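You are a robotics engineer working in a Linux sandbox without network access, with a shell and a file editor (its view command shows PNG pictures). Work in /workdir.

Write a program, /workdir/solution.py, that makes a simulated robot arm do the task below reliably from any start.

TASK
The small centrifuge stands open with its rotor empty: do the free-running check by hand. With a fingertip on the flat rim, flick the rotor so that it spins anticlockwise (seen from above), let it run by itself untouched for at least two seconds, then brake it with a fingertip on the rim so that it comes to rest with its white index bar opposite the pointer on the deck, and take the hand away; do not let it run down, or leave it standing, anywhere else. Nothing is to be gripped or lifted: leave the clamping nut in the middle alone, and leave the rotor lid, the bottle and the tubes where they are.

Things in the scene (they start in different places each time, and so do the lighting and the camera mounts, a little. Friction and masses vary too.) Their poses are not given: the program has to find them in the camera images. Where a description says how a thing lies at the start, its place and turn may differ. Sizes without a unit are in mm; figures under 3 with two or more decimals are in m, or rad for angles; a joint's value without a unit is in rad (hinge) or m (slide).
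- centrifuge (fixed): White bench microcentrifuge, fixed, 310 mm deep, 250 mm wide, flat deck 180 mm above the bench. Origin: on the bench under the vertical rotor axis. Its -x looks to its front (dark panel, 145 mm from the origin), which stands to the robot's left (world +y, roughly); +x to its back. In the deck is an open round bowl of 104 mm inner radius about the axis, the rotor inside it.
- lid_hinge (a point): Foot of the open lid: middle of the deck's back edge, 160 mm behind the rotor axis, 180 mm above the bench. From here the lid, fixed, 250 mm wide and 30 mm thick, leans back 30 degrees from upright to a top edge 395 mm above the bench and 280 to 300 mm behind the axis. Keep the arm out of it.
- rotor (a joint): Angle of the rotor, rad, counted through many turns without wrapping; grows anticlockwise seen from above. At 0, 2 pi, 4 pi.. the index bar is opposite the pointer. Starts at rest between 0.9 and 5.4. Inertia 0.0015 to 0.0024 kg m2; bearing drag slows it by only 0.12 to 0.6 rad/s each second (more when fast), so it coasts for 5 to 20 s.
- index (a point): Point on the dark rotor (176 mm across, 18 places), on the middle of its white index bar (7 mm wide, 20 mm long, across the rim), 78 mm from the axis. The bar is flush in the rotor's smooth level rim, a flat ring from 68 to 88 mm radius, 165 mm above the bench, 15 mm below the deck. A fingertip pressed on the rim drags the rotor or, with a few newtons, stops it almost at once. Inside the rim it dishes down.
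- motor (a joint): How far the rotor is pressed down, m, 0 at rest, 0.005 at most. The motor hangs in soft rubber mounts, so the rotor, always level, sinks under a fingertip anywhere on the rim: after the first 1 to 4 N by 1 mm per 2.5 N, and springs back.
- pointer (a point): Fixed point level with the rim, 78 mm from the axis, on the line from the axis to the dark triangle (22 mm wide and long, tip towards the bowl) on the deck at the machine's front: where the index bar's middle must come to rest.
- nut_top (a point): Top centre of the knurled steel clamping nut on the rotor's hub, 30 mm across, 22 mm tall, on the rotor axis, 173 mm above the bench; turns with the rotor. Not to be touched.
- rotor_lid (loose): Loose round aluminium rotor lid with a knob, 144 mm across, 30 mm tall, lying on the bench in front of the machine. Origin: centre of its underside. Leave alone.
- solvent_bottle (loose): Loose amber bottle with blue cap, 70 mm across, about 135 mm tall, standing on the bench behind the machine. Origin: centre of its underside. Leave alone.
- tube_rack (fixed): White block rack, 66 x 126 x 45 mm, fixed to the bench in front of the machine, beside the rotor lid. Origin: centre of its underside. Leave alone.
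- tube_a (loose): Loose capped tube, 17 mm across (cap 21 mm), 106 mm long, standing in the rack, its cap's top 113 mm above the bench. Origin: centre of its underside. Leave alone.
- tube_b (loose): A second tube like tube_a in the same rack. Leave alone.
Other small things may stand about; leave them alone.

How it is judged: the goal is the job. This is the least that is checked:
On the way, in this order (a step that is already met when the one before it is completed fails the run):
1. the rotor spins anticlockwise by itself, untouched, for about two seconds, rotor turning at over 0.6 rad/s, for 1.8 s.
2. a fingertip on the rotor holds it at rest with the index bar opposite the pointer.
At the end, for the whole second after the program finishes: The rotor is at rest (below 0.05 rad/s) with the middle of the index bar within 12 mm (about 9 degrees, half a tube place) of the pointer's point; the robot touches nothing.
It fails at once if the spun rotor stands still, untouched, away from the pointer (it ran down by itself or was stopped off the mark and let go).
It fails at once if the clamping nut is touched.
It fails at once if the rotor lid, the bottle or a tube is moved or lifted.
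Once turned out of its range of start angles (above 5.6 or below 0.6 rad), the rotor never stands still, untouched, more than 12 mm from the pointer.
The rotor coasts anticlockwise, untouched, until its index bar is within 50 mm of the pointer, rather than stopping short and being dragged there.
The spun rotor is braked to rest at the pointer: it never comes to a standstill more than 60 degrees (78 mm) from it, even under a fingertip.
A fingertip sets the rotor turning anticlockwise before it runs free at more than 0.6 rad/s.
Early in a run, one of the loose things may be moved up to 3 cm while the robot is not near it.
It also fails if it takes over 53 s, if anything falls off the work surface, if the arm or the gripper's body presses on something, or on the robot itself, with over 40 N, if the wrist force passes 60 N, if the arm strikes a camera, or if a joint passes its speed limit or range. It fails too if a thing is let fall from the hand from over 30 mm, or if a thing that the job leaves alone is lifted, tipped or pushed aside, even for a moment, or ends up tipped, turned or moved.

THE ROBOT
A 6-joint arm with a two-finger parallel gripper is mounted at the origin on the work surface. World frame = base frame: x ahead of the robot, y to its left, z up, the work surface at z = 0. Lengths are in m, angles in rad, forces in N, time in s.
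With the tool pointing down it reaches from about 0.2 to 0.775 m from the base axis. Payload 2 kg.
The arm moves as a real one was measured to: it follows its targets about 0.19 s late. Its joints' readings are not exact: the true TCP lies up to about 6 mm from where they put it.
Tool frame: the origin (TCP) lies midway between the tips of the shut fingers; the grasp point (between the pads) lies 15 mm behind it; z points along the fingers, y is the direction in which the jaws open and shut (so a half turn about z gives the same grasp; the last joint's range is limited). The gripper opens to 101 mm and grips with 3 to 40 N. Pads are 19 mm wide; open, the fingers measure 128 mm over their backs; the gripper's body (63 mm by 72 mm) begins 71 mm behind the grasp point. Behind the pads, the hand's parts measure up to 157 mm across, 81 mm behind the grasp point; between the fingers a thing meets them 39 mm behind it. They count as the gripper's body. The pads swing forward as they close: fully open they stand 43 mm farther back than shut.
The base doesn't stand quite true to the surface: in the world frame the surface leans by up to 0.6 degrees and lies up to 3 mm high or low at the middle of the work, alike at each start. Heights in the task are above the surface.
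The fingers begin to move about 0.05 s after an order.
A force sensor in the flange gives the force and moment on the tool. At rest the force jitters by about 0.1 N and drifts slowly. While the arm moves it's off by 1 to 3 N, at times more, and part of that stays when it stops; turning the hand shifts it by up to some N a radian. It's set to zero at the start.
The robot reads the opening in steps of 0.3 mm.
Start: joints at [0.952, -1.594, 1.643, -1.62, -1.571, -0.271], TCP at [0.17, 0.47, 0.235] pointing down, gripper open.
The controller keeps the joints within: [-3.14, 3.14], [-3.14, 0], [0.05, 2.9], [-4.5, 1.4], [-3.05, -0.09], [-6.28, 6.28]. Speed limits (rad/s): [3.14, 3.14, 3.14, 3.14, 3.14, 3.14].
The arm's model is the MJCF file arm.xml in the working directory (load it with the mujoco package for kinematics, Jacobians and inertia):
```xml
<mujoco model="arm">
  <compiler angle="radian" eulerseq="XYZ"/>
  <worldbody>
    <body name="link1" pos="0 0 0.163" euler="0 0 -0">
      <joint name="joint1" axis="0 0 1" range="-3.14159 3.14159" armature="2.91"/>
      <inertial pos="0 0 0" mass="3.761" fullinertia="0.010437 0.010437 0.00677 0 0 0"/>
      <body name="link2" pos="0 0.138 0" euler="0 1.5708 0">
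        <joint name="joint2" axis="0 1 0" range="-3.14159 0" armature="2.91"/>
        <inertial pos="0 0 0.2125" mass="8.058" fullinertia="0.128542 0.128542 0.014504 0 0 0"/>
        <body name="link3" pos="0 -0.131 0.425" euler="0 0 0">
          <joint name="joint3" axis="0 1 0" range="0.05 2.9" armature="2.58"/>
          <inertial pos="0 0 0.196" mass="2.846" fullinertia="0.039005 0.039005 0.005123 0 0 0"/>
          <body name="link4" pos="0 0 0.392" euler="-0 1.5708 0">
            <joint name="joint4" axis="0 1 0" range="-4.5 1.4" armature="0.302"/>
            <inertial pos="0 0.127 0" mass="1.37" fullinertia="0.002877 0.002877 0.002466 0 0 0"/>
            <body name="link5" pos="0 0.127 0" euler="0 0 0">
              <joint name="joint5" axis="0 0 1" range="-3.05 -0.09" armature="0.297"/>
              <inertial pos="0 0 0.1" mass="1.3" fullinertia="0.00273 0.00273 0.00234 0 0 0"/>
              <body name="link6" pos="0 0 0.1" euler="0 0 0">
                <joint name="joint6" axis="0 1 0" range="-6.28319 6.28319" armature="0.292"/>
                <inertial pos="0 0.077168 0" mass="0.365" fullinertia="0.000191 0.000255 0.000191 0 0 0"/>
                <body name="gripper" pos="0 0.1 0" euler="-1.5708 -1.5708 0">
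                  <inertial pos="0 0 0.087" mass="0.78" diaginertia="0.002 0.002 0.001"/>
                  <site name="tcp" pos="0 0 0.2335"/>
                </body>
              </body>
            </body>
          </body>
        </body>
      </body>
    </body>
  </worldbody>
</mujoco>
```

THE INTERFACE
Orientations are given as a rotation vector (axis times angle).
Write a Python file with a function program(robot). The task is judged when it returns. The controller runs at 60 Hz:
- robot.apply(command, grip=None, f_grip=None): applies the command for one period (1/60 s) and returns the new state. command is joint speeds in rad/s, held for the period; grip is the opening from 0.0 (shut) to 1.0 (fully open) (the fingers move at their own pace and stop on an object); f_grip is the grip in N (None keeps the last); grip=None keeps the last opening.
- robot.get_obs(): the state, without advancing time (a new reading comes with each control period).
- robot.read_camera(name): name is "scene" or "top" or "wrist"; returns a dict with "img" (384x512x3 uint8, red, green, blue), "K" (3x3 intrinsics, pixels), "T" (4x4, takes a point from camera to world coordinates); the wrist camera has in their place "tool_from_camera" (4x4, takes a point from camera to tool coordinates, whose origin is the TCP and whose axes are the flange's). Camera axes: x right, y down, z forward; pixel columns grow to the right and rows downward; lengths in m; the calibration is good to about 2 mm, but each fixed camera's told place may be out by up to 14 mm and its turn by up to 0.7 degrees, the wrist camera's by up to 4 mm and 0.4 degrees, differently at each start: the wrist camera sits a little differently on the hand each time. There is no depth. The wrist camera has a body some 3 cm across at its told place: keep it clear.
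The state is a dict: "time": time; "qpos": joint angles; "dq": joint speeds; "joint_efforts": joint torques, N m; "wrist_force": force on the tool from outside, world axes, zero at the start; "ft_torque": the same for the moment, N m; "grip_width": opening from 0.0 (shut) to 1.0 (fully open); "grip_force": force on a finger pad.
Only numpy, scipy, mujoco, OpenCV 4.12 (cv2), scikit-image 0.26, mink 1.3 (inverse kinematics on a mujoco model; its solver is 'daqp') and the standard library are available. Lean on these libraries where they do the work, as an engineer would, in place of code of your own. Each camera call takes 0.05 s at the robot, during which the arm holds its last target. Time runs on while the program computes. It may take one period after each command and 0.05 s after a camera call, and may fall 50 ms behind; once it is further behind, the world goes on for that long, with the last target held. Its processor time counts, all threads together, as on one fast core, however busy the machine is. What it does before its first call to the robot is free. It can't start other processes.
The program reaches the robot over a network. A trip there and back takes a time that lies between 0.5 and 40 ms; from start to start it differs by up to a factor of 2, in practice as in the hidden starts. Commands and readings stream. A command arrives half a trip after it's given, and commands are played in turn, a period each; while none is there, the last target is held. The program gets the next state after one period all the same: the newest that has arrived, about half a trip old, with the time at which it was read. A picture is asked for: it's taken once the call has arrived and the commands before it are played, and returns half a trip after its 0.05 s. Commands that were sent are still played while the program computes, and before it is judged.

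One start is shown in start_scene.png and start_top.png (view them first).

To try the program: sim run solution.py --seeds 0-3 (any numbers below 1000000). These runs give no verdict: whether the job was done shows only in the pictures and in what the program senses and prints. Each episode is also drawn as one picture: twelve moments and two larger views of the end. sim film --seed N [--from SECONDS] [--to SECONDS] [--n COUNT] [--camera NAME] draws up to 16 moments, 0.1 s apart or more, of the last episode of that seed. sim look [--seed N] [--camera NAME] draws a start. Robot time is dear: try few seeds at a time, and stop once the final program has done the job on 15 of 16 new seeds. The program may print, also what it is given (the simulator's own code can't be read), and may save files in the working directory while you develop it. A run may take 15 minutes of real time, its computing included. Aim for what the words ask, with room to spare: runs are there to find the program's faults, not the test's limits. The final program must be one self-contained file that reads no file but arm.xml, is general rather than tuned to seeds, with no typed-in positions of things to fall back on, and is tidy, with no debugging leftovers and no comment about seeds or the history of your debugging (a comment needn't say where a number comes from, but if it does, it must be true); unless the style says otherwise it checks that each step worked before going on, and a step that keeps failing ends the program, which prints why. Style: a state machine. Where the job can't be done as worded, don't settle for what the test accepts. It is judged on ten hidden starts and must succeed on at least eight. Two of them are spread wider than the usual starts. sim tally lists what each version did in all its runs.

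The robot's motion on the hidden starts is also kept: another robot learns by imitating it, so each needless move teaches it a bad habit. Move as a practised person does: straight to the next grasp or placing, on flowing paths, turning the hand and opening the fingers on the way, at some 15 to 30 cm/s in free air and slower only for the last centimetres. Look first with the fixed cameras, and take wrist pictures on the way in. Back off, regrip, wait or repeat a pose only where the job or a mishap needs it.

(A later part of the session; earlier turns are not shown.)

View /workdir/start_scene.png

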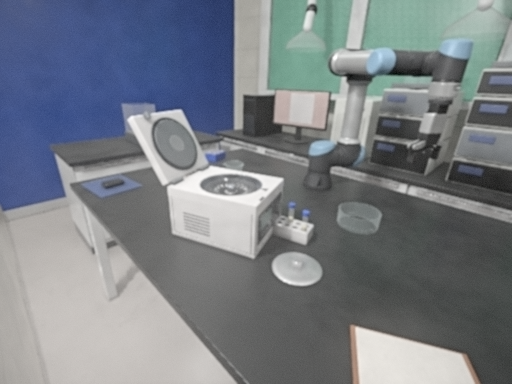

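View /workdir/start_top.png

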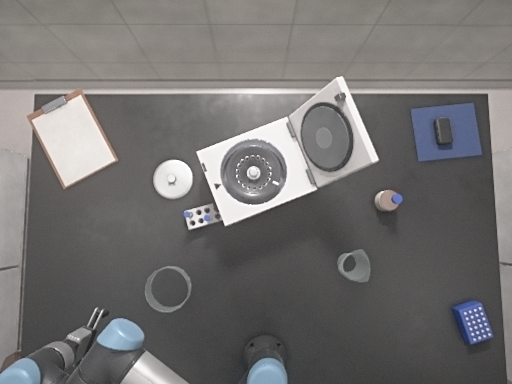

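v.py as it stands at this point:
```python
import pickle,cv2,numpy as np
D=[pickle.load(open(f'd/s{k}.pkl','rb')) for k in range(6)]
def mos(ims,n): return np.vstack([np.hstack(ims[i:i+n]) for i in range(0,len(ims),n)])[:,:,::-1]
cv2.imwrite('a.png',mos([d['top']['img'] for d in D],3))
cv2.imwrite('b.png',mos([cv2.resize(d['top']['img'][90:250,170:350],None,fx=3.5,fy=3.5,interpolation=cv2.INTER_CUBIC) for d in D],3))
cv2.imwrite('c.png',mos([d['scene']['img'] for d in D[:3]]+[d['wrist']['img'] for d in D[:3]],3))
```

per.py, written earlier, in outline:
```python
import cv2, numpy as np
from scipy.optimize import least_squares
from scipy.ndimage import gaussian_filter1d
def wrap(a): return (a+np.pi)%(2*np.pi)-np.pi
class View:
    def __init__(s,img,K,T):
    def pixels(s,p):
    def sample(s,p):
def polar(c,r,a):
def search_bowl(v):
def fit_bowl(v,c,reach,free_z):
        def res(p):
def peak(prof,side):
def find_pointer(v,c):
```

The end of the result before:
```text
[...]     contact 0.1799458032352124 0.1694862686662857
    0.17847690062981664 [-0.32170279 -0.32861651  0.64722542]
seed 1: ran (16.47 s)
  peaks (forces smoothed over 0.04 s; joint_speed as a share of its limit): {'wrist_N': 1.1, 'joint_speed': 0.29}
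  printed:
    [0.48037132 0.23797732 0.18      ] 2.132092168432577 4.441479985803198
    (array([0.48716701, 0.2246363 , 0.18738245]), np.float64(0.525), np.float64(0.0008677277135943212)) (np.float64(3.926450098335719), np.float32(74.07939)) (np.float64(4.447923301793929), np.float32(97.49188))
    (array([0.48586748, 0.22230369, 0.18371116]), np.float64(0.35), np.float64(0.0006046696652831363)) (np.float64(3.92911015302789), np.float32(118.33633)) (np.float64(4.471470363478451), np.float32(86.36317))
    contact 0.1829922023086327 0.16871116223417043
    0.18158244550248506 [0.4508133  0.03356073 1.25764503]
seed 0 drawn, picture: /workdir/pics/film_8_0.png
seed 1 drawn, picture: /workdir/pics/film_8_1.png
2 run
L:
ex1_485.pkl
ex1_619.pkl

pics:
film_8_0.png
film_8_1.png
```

```bash
cd /workdir; cat > v.py <<'E'
import pickle,cv2,numpy as np
def mos(ims,n): return np.vstack([np.hstack(ims[i:i+n]) for i in range(0,len(ims),n)])[:,:,::-1]
ims=[]
for f in ('619','485'):
    log,pics,*_=pickle.load(open(f'L/ex1_{f}.pkl','rb'))
    ims+=[pics[i]['img'] for i in (0,2,3)]
    print([(round(p['t0'],3),round(p['obs']['time'],3)) for p in pics[:12]+pics[28:33]])
    print(np.diff([l['time'] for l in log[:20]]))
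cv2.imwrite('a.png',mos(ims,3))
E
python3 v.py; python3 -c "import matplotlib"
```

View /workdir/a.png

View /workdir/pics/film_8_0.png

```text
[(3.15, 3.2), (4.5, 4.55), (5.817, 5.867), (8.167, 8.217), (8.217, 8.267), (8.267, 8.325), (8.325, 8.375), (8.375, 8.425), (8.425, 8.475), (8.475, 8.525), (8.525, 8.575), (8.575, 8.625), (9.433, 9.483), (9.483, 9.542), (9.742, 9.792), (9.992, 10.042), (10.242, 10.292)]
[0.0166 0.0167 0.0167 0.0166 0.0167 0.0167 0.0166 0.0167 0.0167 0.0166
 0.0167 0.0167 0.0166 0.0167 0.0167 0.0166 0.0167 0.0167 0.0166]
[(3.15, 3.2), (4.5, 4.55), (5.5, 5.55), (7.85, 7.9), (7.9, 7.95), (7.95, 8.0), (8.0, 8.058), (8.058, 8.108), (8.108, 8.158), (8.158, 8.208), (8.208, 8.258), (8.258, 8.308), (9.117, 9.167), (9.167, 9.217), (9.417, 9.467), (9.667, 9.717), (9.917, 9.967)]
[0.0166 0.0167 0.0167 0.0166 0.0167 0.0167 0.0166 0.0167 0.0167 0.0166
 0.0167 0.0167 0.0166 0.0167 0.0167 0.0166 0.0167 0.0167 0.0166]
Traceback (most recent call last):
  File "<string>", line 1, in <module>
    import matplotlib
ModuleNotFoundError: No module named 'matplotlib'
```

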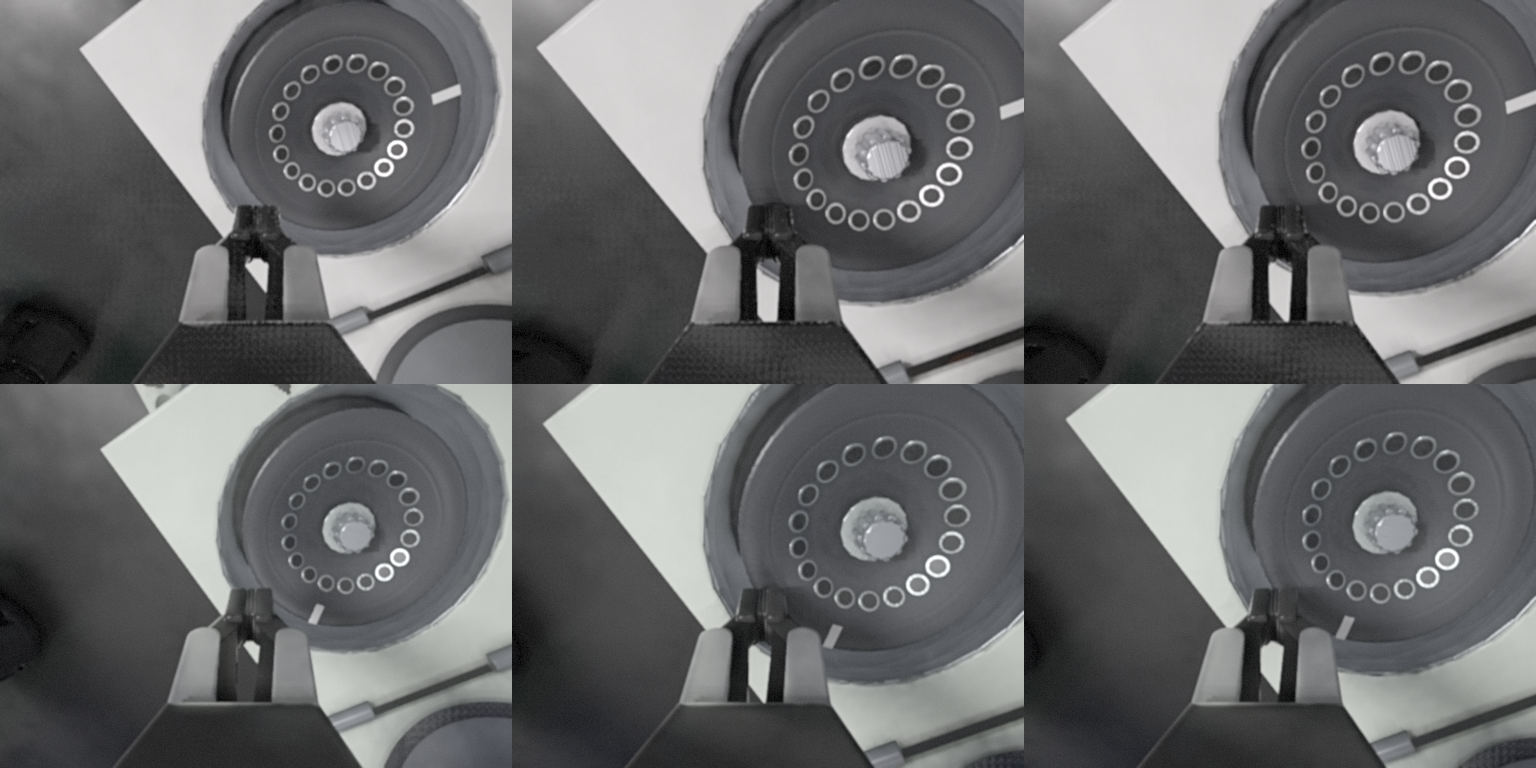

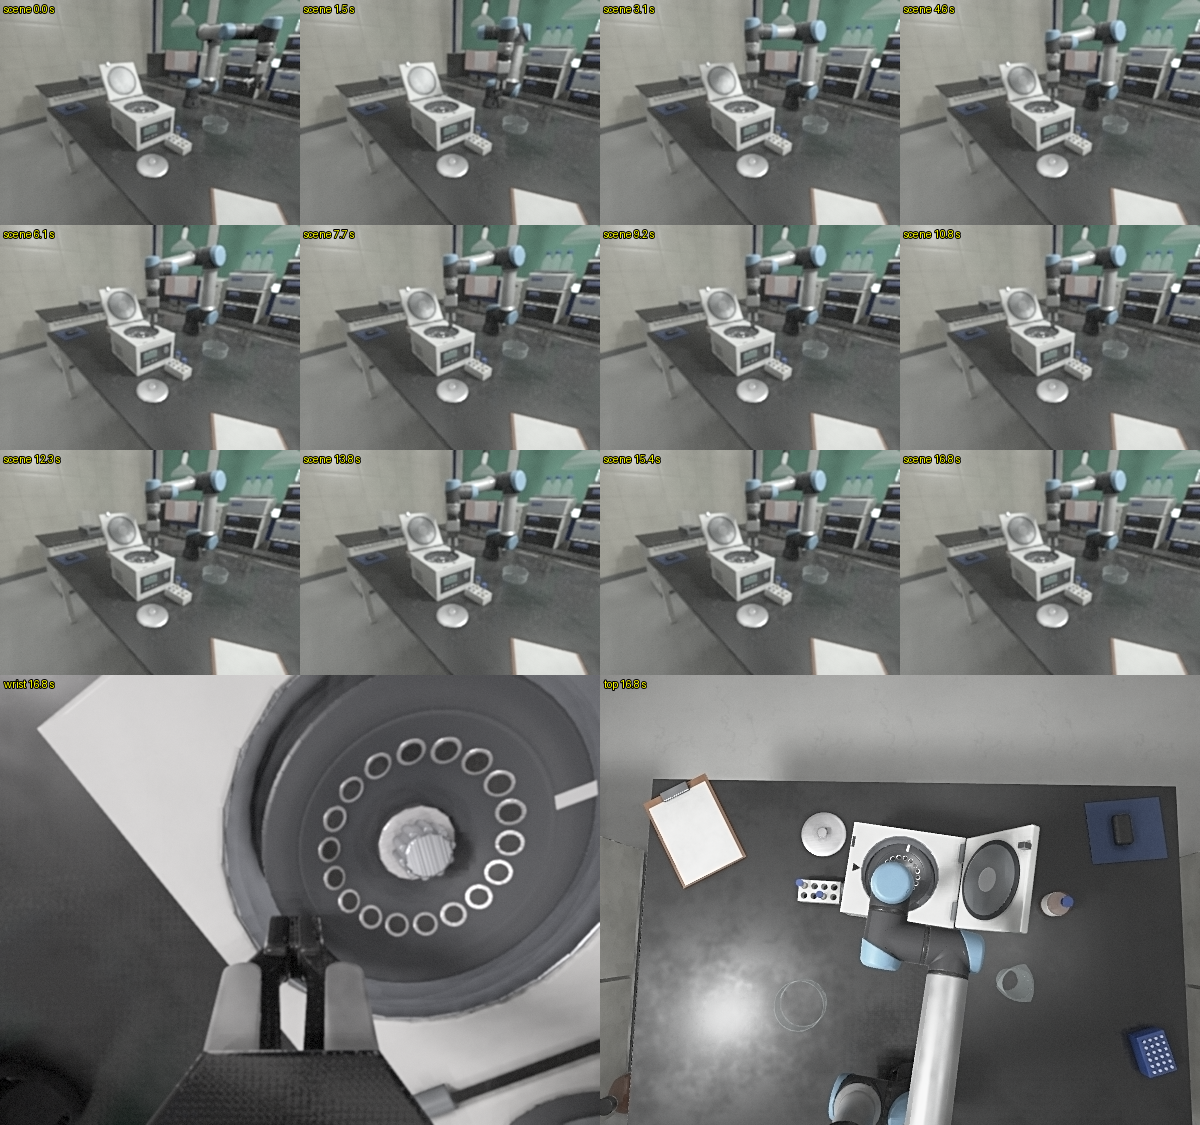

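```bash
cd /workdir; cat > plot.py <<'E'
import cv2,numpy as np
def plot(panels,name='p.png',W=1500,H=260):
    out=[]
    for title,t,ys in panels:
        im=np.full((H,W,3),255,np.uint8); t=np.asarray(t); ys=np.asarray(ys,float).reshape(len(t),-1)
        lo,hi=np.nanmin(ys),np.nanmax(ys); hi+=1e-9
        X=lambda v:60+(v-t.min())/(t.max()-t.min())*(W-70); Y=lambda v:H-20-(v-lo)/(hi-lo)*(H-40)
        for v in np.linspace(lo,hi,7):
            cv2.line(im,(60,int(Y(v))),(W,int(Y(v))),(220,)*3); cv2.putText(im,'%.3g'%v,(0,int(Y(v))+4),0,0.4,(0,0,0))
        for v in np.linspace(t.min(),t.max(),16):
            cv2.line(im,(int(X(v)),20),(int(X(v)),H-20),(220,)*3); cv2.putText(im,'%.2f'%v,(int(X(v))-15,H-5),0,0.4,(0,0,0))
        for y,c in zip(ys.T,[(0,0,255),(0,160,0),(255,0,0),(0,0,0),(200,0,200),(0,160,200)]):
            cv2.polylines(im,[np.c_[X(t),Y(y)].astype(np.int32)],False,c,1,cv2.LINE_AA)
        cv2.putText(im,title,(70,14),0,0.5,(0,0,0)); out.append(im)
    cv2.imwrite(name,np.vstack(out))
E
cat > v.py <<'E'
import pickle; from plot import *
P=[]
for f in ('619','485'):
    log,pics,*_=pickle.load(open(f'L/ex1_{f}.pkl','rb')); log=[l for l in log if l['time']<8.5]
    g=lambda k:np.array([l[k] for l in log]); t=g('time')
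    P+=[('F',t,g('wrist_force')),('z',t,np.c_[g('cmd')[:,2],g('tcp')[:,2]]*1000)]
s=t>5.3
P+=[('xy',t[s],np.c_[g('cmd')[s,:2]-g('cmd')[-1,:2],g('tcp')[s,:2]-g('cmd')[-1,:2]]*1000)]
plot(P)
print(g('grip_width')[:100:5])
# lag model
from scipy.signal import lfilter
from scipy.optimize import least_squares
for f in ('619','485'):
    log,pics,*_=pickle.load(open(f'L/ex1_{f}.pkl','rb')); log=[l for l in log if l['time']<8.]
    g=lambda k:np.array([l[k] for l in log]); t=g('time'); qc=g('qc'); q=g('qpos')
    tt=np.arange(0,t[-1],0.001)
    def model(p,j):
        u=np.interp(tt-p[0],t,qc[:,j])-qc[0,j]
        for tau in p[1:]:
            a=np.exp(-0.001/abs(tau)); u=lfilter([1-a],[1,-a],u)
        return np.interp(t,tt,u)+qc[0,j]-q[:,j]
    for j in range(6):
        r=least_squares(model,[0.08,0.08,0.02],args=(j,)); print(j,r.x.round(4),r.fun.std(),abs(r.fun).max(),(qc-q)[-1,j])
E
python3 v.py
```

View /workdir/p.png

```text
[ 0.99875     0.97446429  0.91071429  0.82267857  0.71339286  0.58285714
  0.44017857  0.32178571  0.21553571  0.10928571  0.00910714  0.
 -0.         -0.         -0.         -0.         -0.         -0.
 -0.         -0.        ]
0 [0.0364 0.0953 0.0534] 7.186562548598678e-05 0.0002134267270336443 0.0009818656407365456
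1 [0.0367 0.0953 0.0528] 8.513459843053358e-05 0.0005679740136179667 -0.0011230987245336443
2 [0.0358 0.0997 0.0494] 8.403443516816324e-05 0.0006186631694762301 0.0014985988358220403
3 [0.0286 0.0987 0.0577] 3.507155054915548e-05 0.00016789961201757464 -0.00030398705177092644
4 [0.08 0.08 0.02] 4.112905919827015e-05 0.00011459020341386683 -6.499179067587235e-06
5 [0.0326 0.1009 0.0515] 3.676683331016821e-05 0.00027250079486340617 0.001122958934880458
0 [0.0359 0.0946 0.0544] 9.610955372474485e-05 0.0005992500524241717 7.416451222681808e-05
1 [0.0371 0.0958 0.0519] 9.388319606236741e-05 0.0006572631577370647 -0.0002546955350466451
2 [0.0355 0.0994 0.05  ] 7.874849569273503e-05 0.0005812972992231824 0.0002845319770292676
3 [0.0291 0.0988 0.057 ] 4.609593236757147e-05 0.00015635051130469257 6.154324512674947e-06
4 [0.08 0.08 0.02] 2.9072519345896575e-05 0.00011163441624306714 3.935241952301993e-06
5 [0.033  0.1011 0.0509] 8.058967017486738e-05 0.000593969720012355 0.00010044486762672555
```

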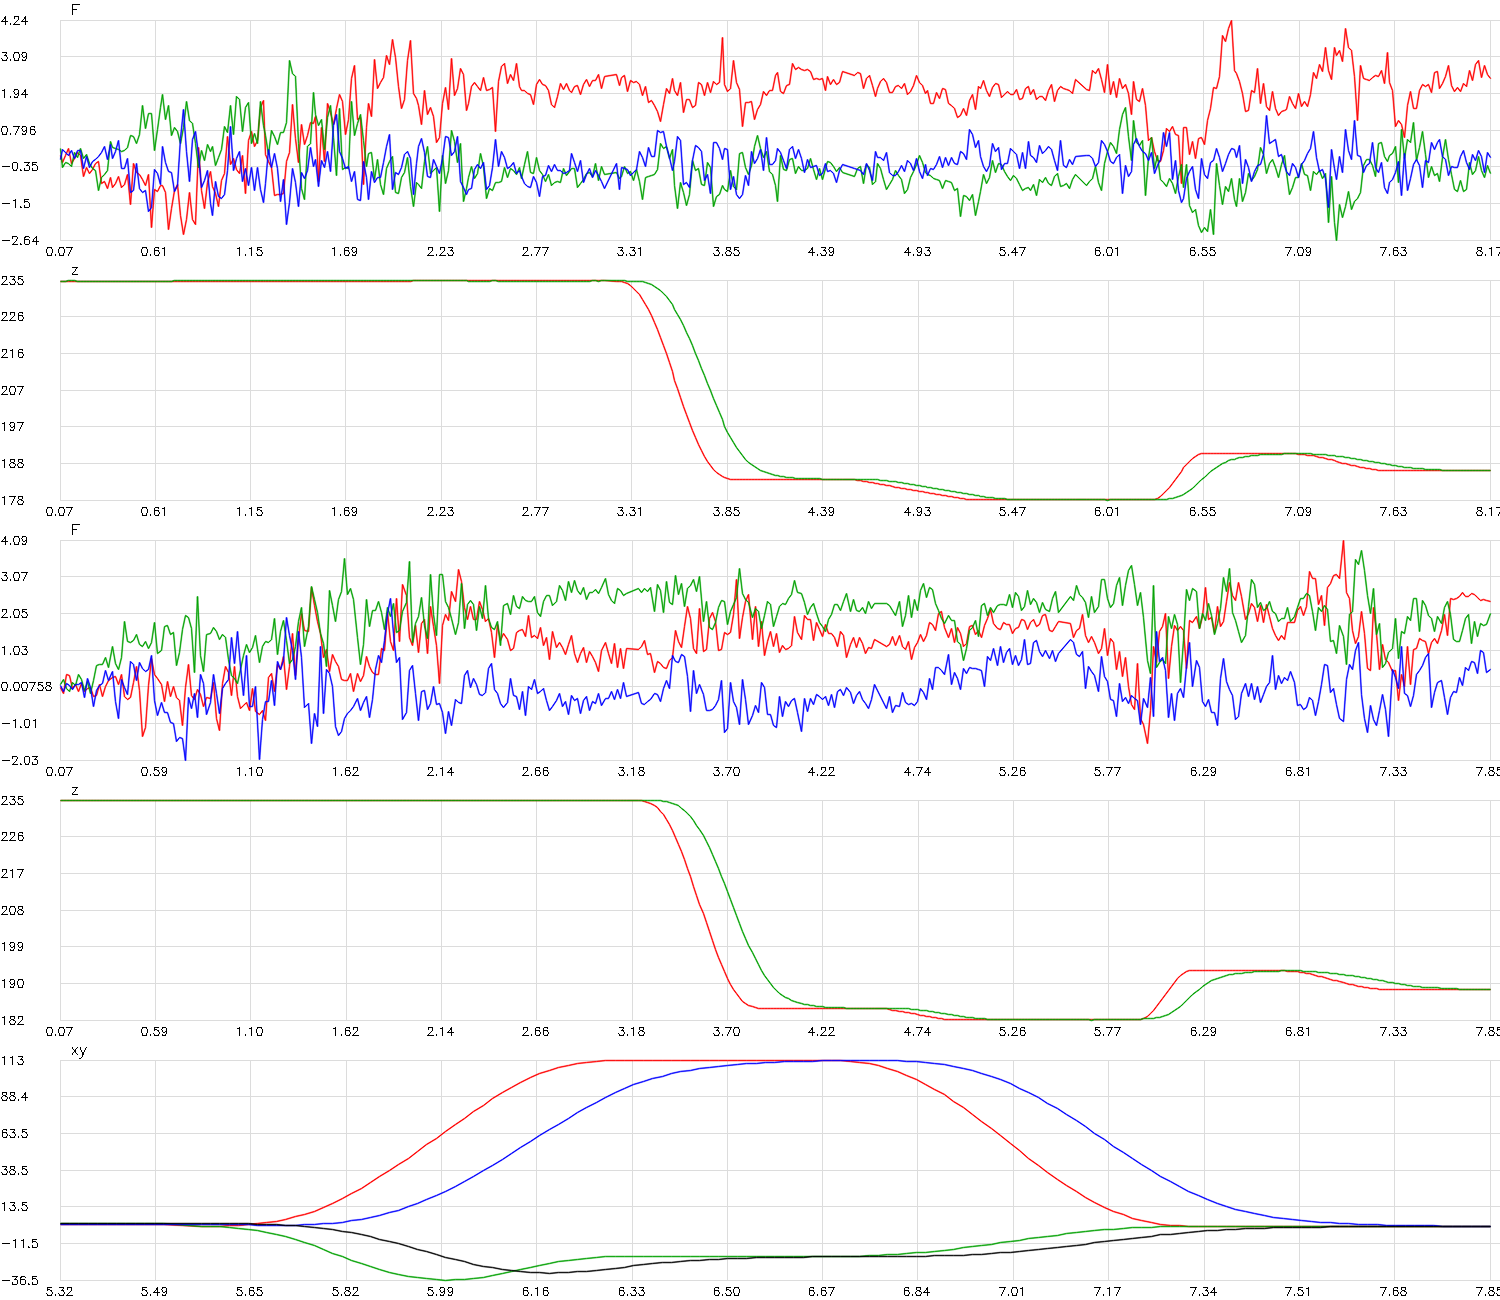

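```bash
cd /workdir; cat > ex2_body.py <<'E'
import pickle
def mj(u):
    u=np.clip(u,0,1); return u**3*(10-15*u+6*u*u)
def program(robot):
    a=Arm(robot); pics=[]
    def pic():
        t0=a.obs['time']; o0=a.obs; c=robot.read_camera('wrist'); o=robot.get_obs(); a.obs=o
        pics.append(dict(c,t0=t0,obs=o,obs0=o0,T=a.fk(o['qpos'])@c['tool_from_camera'],n=len(a.log)))
        return View(c['img'],c['K'],pics[-1]['T'])
    def move(p,h,T,grip=None,at=()):
        p0,h0=a.p.copy(),a.h; n=int(T/DT)
        for i in range(1,n+1):
            u=mj(i/n); a.step(p0+(p-p0)*u,h0+(h-h0)*u,grip)
            if i in at: pic()
    def hold(T):
        for i in range(int(T/DT)): a.step(a.p)
    def play(r):
        r=np.vstack([r[:1],r[:1],r,r[-1:],r[-1:]])
        u=r[1:-1]+0.15*(r[2:]-r[:-2])/(2*DT)+0.005*np.diff(r,2,axis=0)/DT**2
        for p,x in zip(u,r[1:-1]): a.step(p); a.log[-1]['ref']=x
    v=View(**robot.read_camera('top')); c,_=search_bowl(v); c=fit_bowl(v,c,(0.012,0.008),False)[0]
    ptr=find_pointer(v,c)[0]; bar=find_bar(v,c)[0]; print(c,ptr,bar)
    f=ptr+np.radians(3); h=wrap(f+np.pi+np.radians(35))
    at=lambda an,z: np.stack([c[0]+RIM_R*np.cos(an),c[1]+RIM_R*np.sin(an),z],-1)
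    move(at(f,0.235),h,2.5,0.0,(100,115,130)); hold(0.6)
    v=pic(); r=fit_bowl(v,c,(0.025,0.012,0.005),True); c=r[0]; print(r,find_pointer(v,c),find_bar(v,c))
    move(at(f,c[2]-0.012),h,0.7); hold(0.3)
    f0=np.mean([l['wrist_force'] for l in a.log[-10:]],0)
    while np.mean([l['wrist_force'][2] for l in a.log[-3:]])-f0[2]<4 and a.p[2]>c[2]-0.04: a.step(a.p-[0,0,0.010*DT])
    zc=a.log[-2]['tcp'][2]; print('contact',zc,c[2]-0.015)
    hold(0.5); pic()
    z0=a.p[2]; print(z0,a.obs['wrist_force']-f0)
    W=3.3; Ta=0.28; Tc=0.10; Td=0.25
    t=np.arange(0,Ta+Tc+Td+DT,DT); w=W*(mj(t/Ta)-mj((t-Ta-Tc)/Td)); an=f+np.cumsum(w)*DT
    play(at(an,z0+0.009*mj((t-Ta+0.04)/0.22)))
    hold(0.1)
    for i in range(150):
        pic()
        if i>70: hold(0.1)
    t=np.arange(0,0.2+DT,DT); play(at(an[-1]+0*t,a.p[2]-0.009*mj(t/0.2))); hold(0.6); pic()
    pickle.dump((a.log,pics,c,ptr,bar),open('L/ex2_%d.pkl'%int(c[0]*1000),'wb'))
E
(sed '/^if __name__/,$d' per.py; cat armlib.py ex2_body.py) > ex2.py; sim run ex2.py --seeds 0-3; ls L
```

```text
seed 0: stopped at 22.96 s: the program stopped with an error, or used up its computing time (22.96 s)
  peaks (forces smoothed over 0.04 s; joint_speed as a share of its limit): {'wrist_N': 9.78, 'joint_speed': 0.31}
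  printed:
    Traceback (most recent call last):
      File "/workdir/ex2.py", line 119, in program
        pickle.dump((a.log,pics,c,ptr,bar),open('L/ex2_%d.pkl'%int(c[0]*1000),'wb'))
        ~~~~~~~~~~~^^^^^^^^^^^^^^^^^^^^^^^^^^^^^^^^^^^^^^^^^^^^^^^^^^^^^^^^^^^^^^^^^
    OSError: [Errno 27] File too large
    [0.62459839 0.03975704 0.18      ] 1.4222253555052569 5.996560525517043
    (array([0.62394228, 0.04186451, 0.18798924]), np.float64(0.475), np.float64(0.0005165146696958639)) (np.float64(3.0230256393692754), np.float32(16.386719)) (np.float64(0.6978608798252809), np.float32(2.0353775))
    contact 0.16959623046485792 0.17298923710396108
    0.1673225704372939 [-0.43254517  0.91200754  6.28227061]
seed 1: stopped at 23.02 s: the program stopped with an error, or used up its computing time (23.02 s)
  peaks (forces smoothed over 0.04 s; joint_speed as a share of its limit): {'wrist_N': 10.13, 'joint_speed': 0.22}
  printed:
    Traceback (most recent call last):
      File "/workdir/ex2.py", line 119, in program
        pickle.dump((a.log,pics,c,ptr,bar),open('L/ex2_%d.pkl'%int(c[0]*1000),'wb'))
        ~~~~~~~~~~~^^^^^^^^^^^^^^^^^^^^^^^^^^^^^^^^^^^^^^^^^^^^^^^^^^^^^^^^^^^^^^^^^
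    OSError: [Errno 27] File too large
    [0.48037132 0.23797732 0.18      ] 2.132092168432577 4.441479985803198
    (array([0.49445464, 0.22917441, 0.18739082]), np.float64(0.4166666666666667), np.float64(0.0009345273919478259)) (np.float64(2.347405497503588), np.float32(54.86076)) (np.float64(4.424876327869287), np.float32(112.95233))
    contact 0.16813638389953536 0.17239081909867593
    0.16589081909867537 [-0.99776307  1.48486926  7.60685448]
seed 2: stopped at 22.75 s: the program stopped with an error, or used up its computing time (22.75 s)
  peaks (forces smoothed over 0.04 s; joint_speed as a share of its limit): {'wrist_N': 11.15, 'joint_speed': 0.26}
  printed:
    Traceback (most recent call last):
      File "/workdir/ex2.py", line 119, in program
        pickle.dump((a.log,pics,c,ptr,bar),open('L/ex2_%d.pkl'%int(c[0]*1000),'wb'))
        ~~~~~~~~~~~^^^^^^^^^^^^^^^^^^^^^^^^^^^^^^^^^^^^^^^^^^^^^^^^^^^^^^^^^^^^^^^^^
    OSError: [Errno 27] File too large
    [0.63297555 0.0511372  0.18      ] 1.6417839669432375 5.2032730706147
    (array([0.62338239, 0.05281889, 0.18449031]), np.float64(0.525), np.float64(0.0005094997423324282)) (np.float64(3.208718787878763), np.float32(11.829193)) (np.float64(0.3276701923150368), np.float32(1.6108246))
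    contact 0.16810874944046594 0.16949030863428982
    0.1656569753009561 [-1.2344523   1.68311003  8.6172304 ]
seed 3: stopped at 22.81 s: the program stopped with an error, or used up its computing time (22.81 s)
  peaks (forces smoothed over 0.04 s; joint_speed as a share of its limit): {'wrist_N': 11.43, 'joint_speed': 0.29}
  printed:
    Traceback (most recent call last):
      File "/workdir/ex2.py", line 119, in program
        pickle.dump((a.log,pics,c,ptr,bar),open('L/ex2_%d.pkl'%int(c[0]*1000),'wb'))
        ~~~~~~~~~~~^^^^^^^^^^^^^^^^^^^^^^^^^^^^^^^^^^^^^^^^^^^^^^^^^^^^^^^^^^^^^^^^^
    OSError: [Errno 27] File too large
    [0.5639875  0.05369617 0.18      ] 1.4814884964710238 2.81823226987713
    (array([0.57006767, 0.0636959 , 0.18501435]), np.float64(0.5166666666666667), np.float64(0.0005577137660706805)) (np.float64(3.655965940337974), np.float32(15.452972)) (np.float64(2.839843246592699), np.float32(118.688416))
    contact 0.16825452417476974 0.17001435418521815
    0.16584768751855108 [0.63300422 1.47834516 7.14368582]
seed 0 drawn, picture: /workdir/pics/film_12_0.png
seed 1 drawn, picture: /workdir/pics/film_12_1.png
seed 2 drawn, picture: /workdir/pics/film_12_2.png
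seed 3 drawn, picture: /workdir/pics/film_12_3.png
4 run
ex1_485.pkl
ex1_619.pkl
ex2_494.pkl
ex2_570.pkl
ex2_623.pkl
```

```bash
cd /workdir; ls -la L; cat > rec.py <<'E'
import pickle,glob,cv2,numpy as np
def mos(ims,n): return np.vstack([np.hstack(ims[i:i+n]) for i in range(0,len(ims),n)])[:,:,::-1]
ims=[]
for f in glob.glob('L/ex2_???.pkl'):
    u=pickle._Unpickler(open(f,'rb'))
    try: u.load()
    except Exception as e: print(repr(e))
    ds=[v for v in u.memo.values() if isinstance(v,dict)]
    log=[d for d in ds if 'cmd' in d]; pics=[d for d in ds if 'img' in d]
    print(f,len(log),len(pics)); pickle.dump((log,pics),open(f.replace('ex2','r2'),'wb'))
    ims+=[pics[i]['img'] for i in (0,2,3,8)]
cv2.imwrite('a.png',mos(ims,4))
E
python3 rec.py
```

View /workdir/a.png

```text
total 258628
drwxr-xr-x 2 agent agent     4096 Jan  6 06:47 .
drwxr-xr-x 5 agent agent     4096 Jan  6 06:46 ..
-rw-r--r-- 1 agent agent 31743590 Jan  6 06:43 ex1_485.pkl
-rw-r--r-- 1 agent agent 31754629 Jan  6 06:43 ex1_619.pkl
-rw-r--r-- 1 agent agent 67108864 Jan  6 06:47 ex2_494.pkl
-rw-r--r-- 1 agent agent 67108864 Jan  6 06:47 ex2_570.pkl
-rw-r--r-- 1 agent agent 67108864 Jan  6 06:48 ex2_623.pkl
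EOFError()
L/ex2_570.pkl 891 112
EOFError()
L/ex2_494.pkl 905 112
EOFError()
L/ex2_623.pkl 889 112
```

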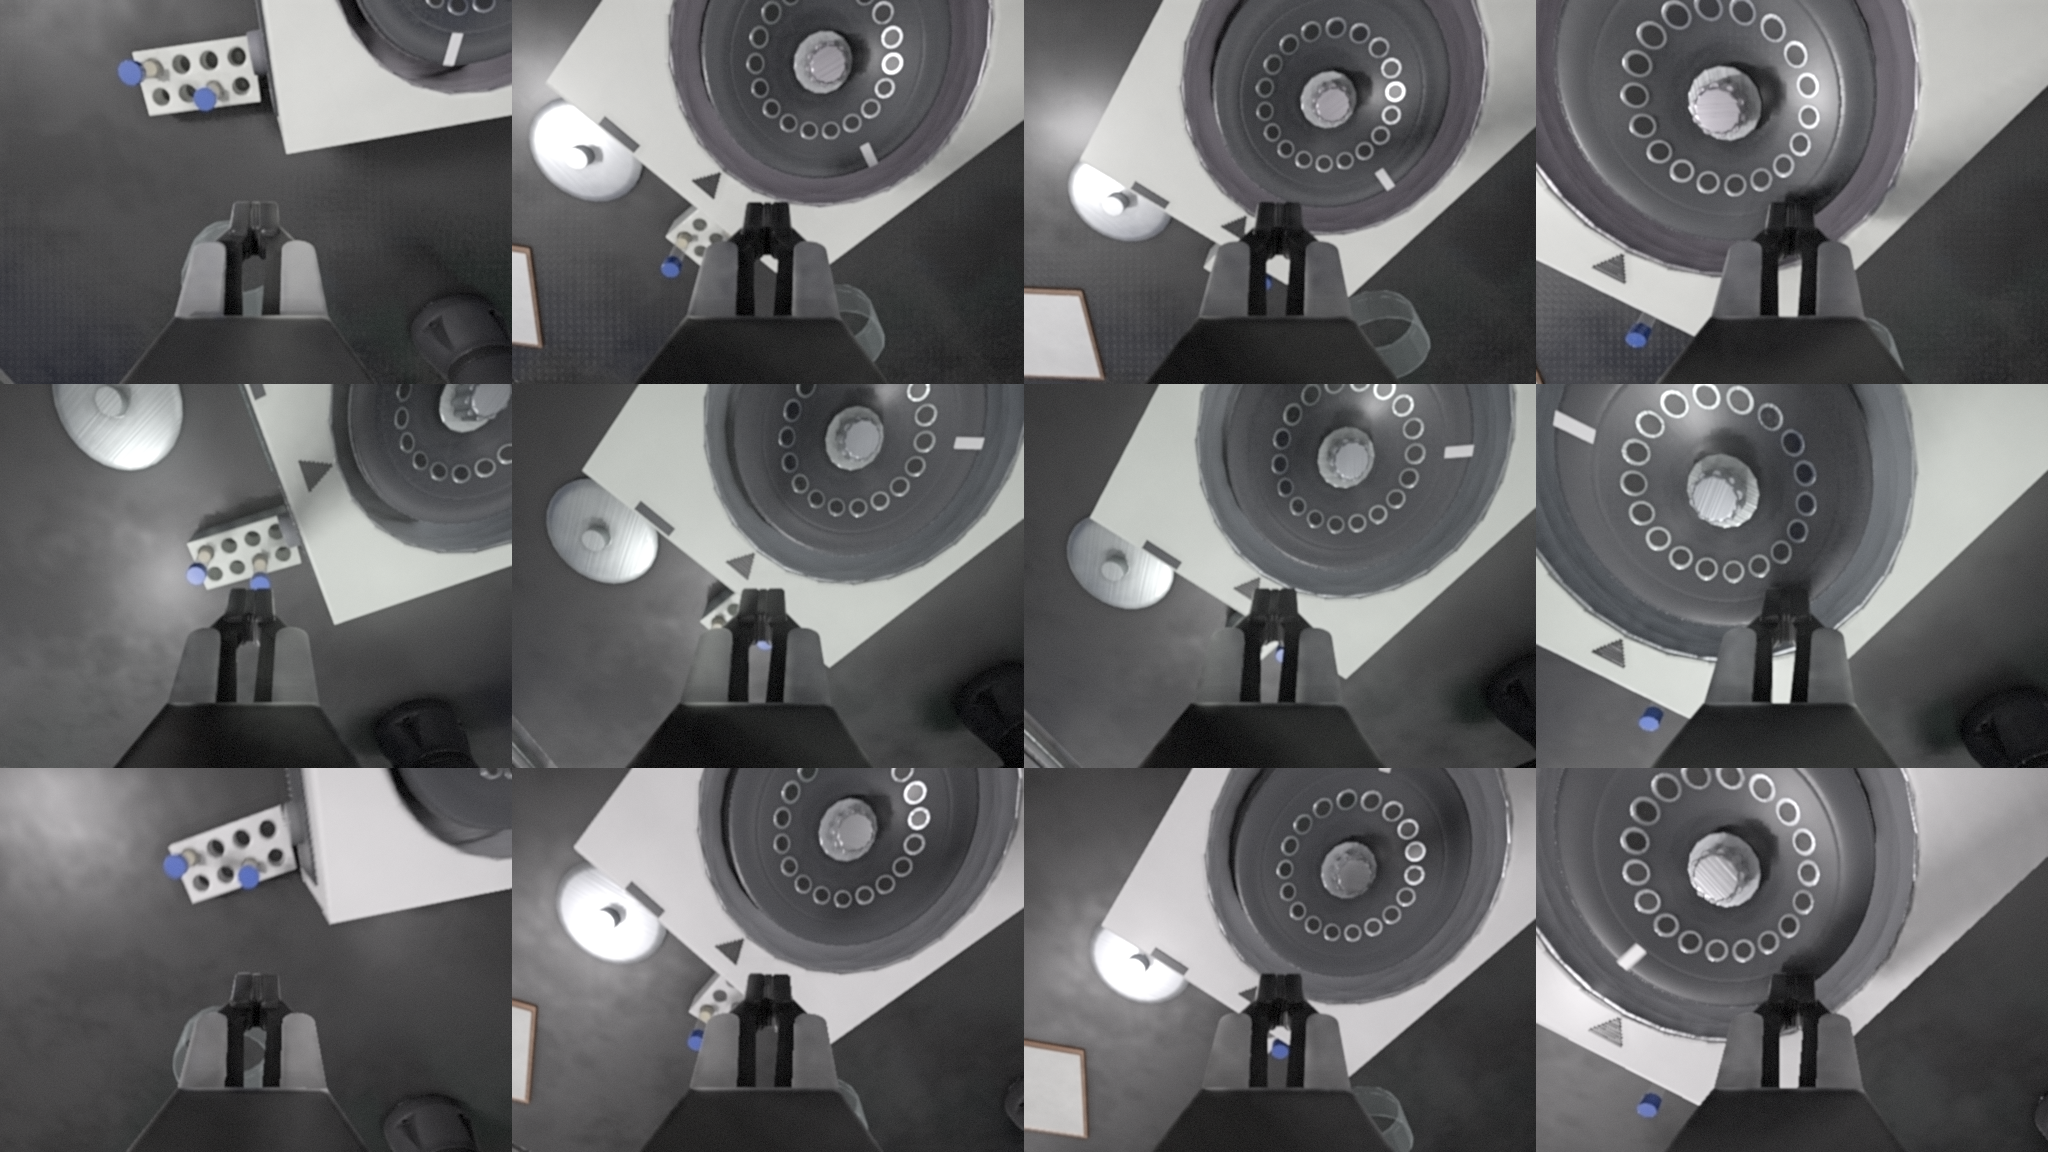

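```bash
cd /workdir; rm L/ex2_* L/ex1_*; cat > v.py <<'E'
import pickle; from plot import *; from per import *; import per
P=[];ims=[]
for f in ('570','494','623'):
    log,pics=pickle.load(open(f'L/r2_{f}.pkl','rb'))
    c=None
    for R in (0.104,0.108,0.110):
      per.BOWL_R=R
      c=np.array({'570':[0.570,0.0637,0.183],'494':[0.494,0.229,0.183],'623':[0.623,0.0528,0.183]}[f])
      for i in (3,4,20):
        p=pics[i]; v=View(p['img'],p['K'],p['T']); r=fit_bowl(v,c,(0.012,0.005),True); print(f,R,i,(r[0]*1000).round(1),r[1:],find_pointer(v,r[0]))
    c=r[0]
    ims.append(np.nan_to_num(v.sample(polar(c,np.arange(0.09,0.14,0.0003),np.radians(np.arange(0,360,0.25))))).T)
    ims.append(np.nan_to_num(v.sample(polar(c-[0,0,0.015],np.arange(0.06,0.1,0.0003),np.radians(np.arange(0,360,0.25))))).T)
    t0=pics[4]['t0']
    log=[l for l in log if t0-1.5<l['time']<t0+1.2]
    g=lambda k:np.array([l.get(k,l['cmd']) for l in log]); t=g('time')
    P+=[('F',t,g('wrist_force')),('z',t,np.c_[g('cmd')[:,2],g('tcp')[:,2],g('ref')[:,2]]*1000)]
P+=[('v',t[1:],np.c_[[np.linalg.norm(np.diff(g(k)[:,:2],axis=0),axis=1)*60 for k in ('cmd','tcp','ref')]].T)]
plot(P,H=220); cv2.imwrite('a.png',np.vstack(ims))
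E
python3 v.py
```

View /workdir/a.png

View /workdir/p.png

```text
570 0.104 3 [570.1  63.7 185. ] (np.float64(0.5166666666666667), np.float64(0.0006047618168721347)) (np.float64(3.655950035084033), np.float32(15.41098))
570 0.104 4 [569.1  66.2 182.2] (np.float64(0.30833333333333335), np.float64(0.0007131797249396513)) (np.float64(1.614621885410753), np.float32(66.94317))
570 0.104 20 [567.9  61.8 183.4] (np.float64(0.31666666666666665), np.float64(0.0006660979709257331)) (np.float64(1.4908066589144553), np.float32(105.70784))
570 0.108 3 [568.3  64.3 176.4] (np.float64(0.5416666666666666), np.float64(0.0006932249598876825)) (np.float64(3.63623756005208), np.float32(14.1601715))
570 0.108 4 [567.1  66.5 176. ] (np.float64(0.30833333333333335), np.float64(0.0007036612273088119)) (np.float64(1.8399492721510167), np.float32(71.073906))
570 0.108 20 [568.8  63.8 177. ] (np.float64(0.3), np.float64(0.0006726059208038287)) (np.float64(1.4900115650627843), np.float32(80.92366))
570 0.11 3 [567.5  64.5 172.1] (np.float64(0.525), np.float64(0.0007224800033674844)) (np.float64(3.6308931063260528), np.float32(15.932358))
570 0.11 4 [566.   66.8 172.8] (np.float64(0.3), np.float64(0.0006207008808708642)) (np.float64(1.835037320684286), np.float32(73.35538))
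570 0.11 20 [569.2  64.6 173.9] (np.float64(0.30833333333333335), np.float64(0.0007256759342133129)) (np.float64(2.3623382395805366), np.float32(75.29552))
494 0.104 3 [494.6 229.  187.5] (np.float64(0.5), np.float64(0.0009165972081605495)) (np.float64(2.347803629710172), np.float32(55.96152))
494 0.104 4 [496.3 226.7 187.4] (np.float64(0.325), np.float64(0.0008318966774068376)) (np.float64(2.165135195534943), np.float32(76.95571))
494 0.104 20 [497.9 226.7 187.6] (np.float64(0.31666666666666665), np.float64(0.0006594415639306767)) (np.float64(2.1690066350507586), np.float32(103.06259))
494 0.108 3 [493.4 227.8 179.1] (np.float64(0.4166666666666667), np.float64(0.0009383281359052476)) (np.float64(2.3698830993022986), np.float32(79.71715))
494 0.108 4 [494.8 225.5 181.6] (np.float64(0.325), np.float64(0.0008615651004868219)) (np.float64(2.1441823088100396), np.float32(84.89517))
494 0.108 20 [497.7 228.7 181.6] (np.float64(0.30833333333333335), np.float64(0.0007691305469882601)) (np.float64(2.990359524081414), np.float32(80.98991))
494 0.11 3 [493.  227.  174.9] (np.float64(0.4083333333333333), np.float64(0.000967205171045385)) (np.float64(2.378474709755774), np.float32(99.94446))
494 0.11 4 [494.  224.8 178.7] (np.float64(0.31666666666666665), np.float64(0.0008468047297343351)) (np.float64(2.1355344555279188), np.float32(94.36656))
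494 0.11 20 [497.6 229.8 178.6] (np.float64(0.30833333333333335), np.float64(0.0008328383546816892)) (np.float64(2.9958037375752338), np.float32(80.53094))
623 0.104 3 [623.4  52.8 184.5] (np.float64(0.525), np.float64(0.0005360133123193528)) (np.float64(3.208633744984506), np.float32(11.865051))
623 0.104 4 [623.9  52.2 185.4] (np.float64(0.2916666666666667), np.float64(0.0005510113795809957)) (np.float64(2.007321471985418), np.float32(63.691967))
623 0.104 20 [622.4  47.5 184.5] (np.float64(0.375), np.float64(0.0006003248289980084)) (np.float64(2.5037191339378086), np.float32(83.00926))
623 0.108 3 [621.   52.6 175.9] (np.float64(0.5166666666666667), np.float64(0.0005779957507818373)) (np.float64(1.895146902212125), np.float32(8.440561))
623 0.108 4 [621.9  51.8 179.6] (np.float64(0.3), np.float64(0.0005412299987965358)) (np.float64(1.99662284123417), np.float32(65.371216))
623 0.108 20 [622.9  49.3 178.2] (np.float64(0.375), np.float64(0.0005944926389968991)) (np.float64(2.513825727396094), np.float32(85.21814))
623 0.11 3 [619.9  52.6 171.6] (np.float64(0.5083333333333333), np.float64(0.0005636963102514173)) (np.float64(1.911321733134085), np.float32(11.850098))
623 0.11 4 [621.   51.8 176.7] (np.float64(0.2916666666666667), np.float64(0.0005774061238359024)) (np.float64(1.9919843302870965), np.float32(67.19707))
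623 0.11 20 [623.1  50.2 175.1] (np.float64(0.375), np.float64(0.0004998076395117679)) (np.float64(2.5178382849252987), np.float32(85.85336))
[ WARN:0@1.035] global loadsave.cpp:1063 imwrite_ Unsupported depth image for selected encoder is fallbacked to CV_8U.
```

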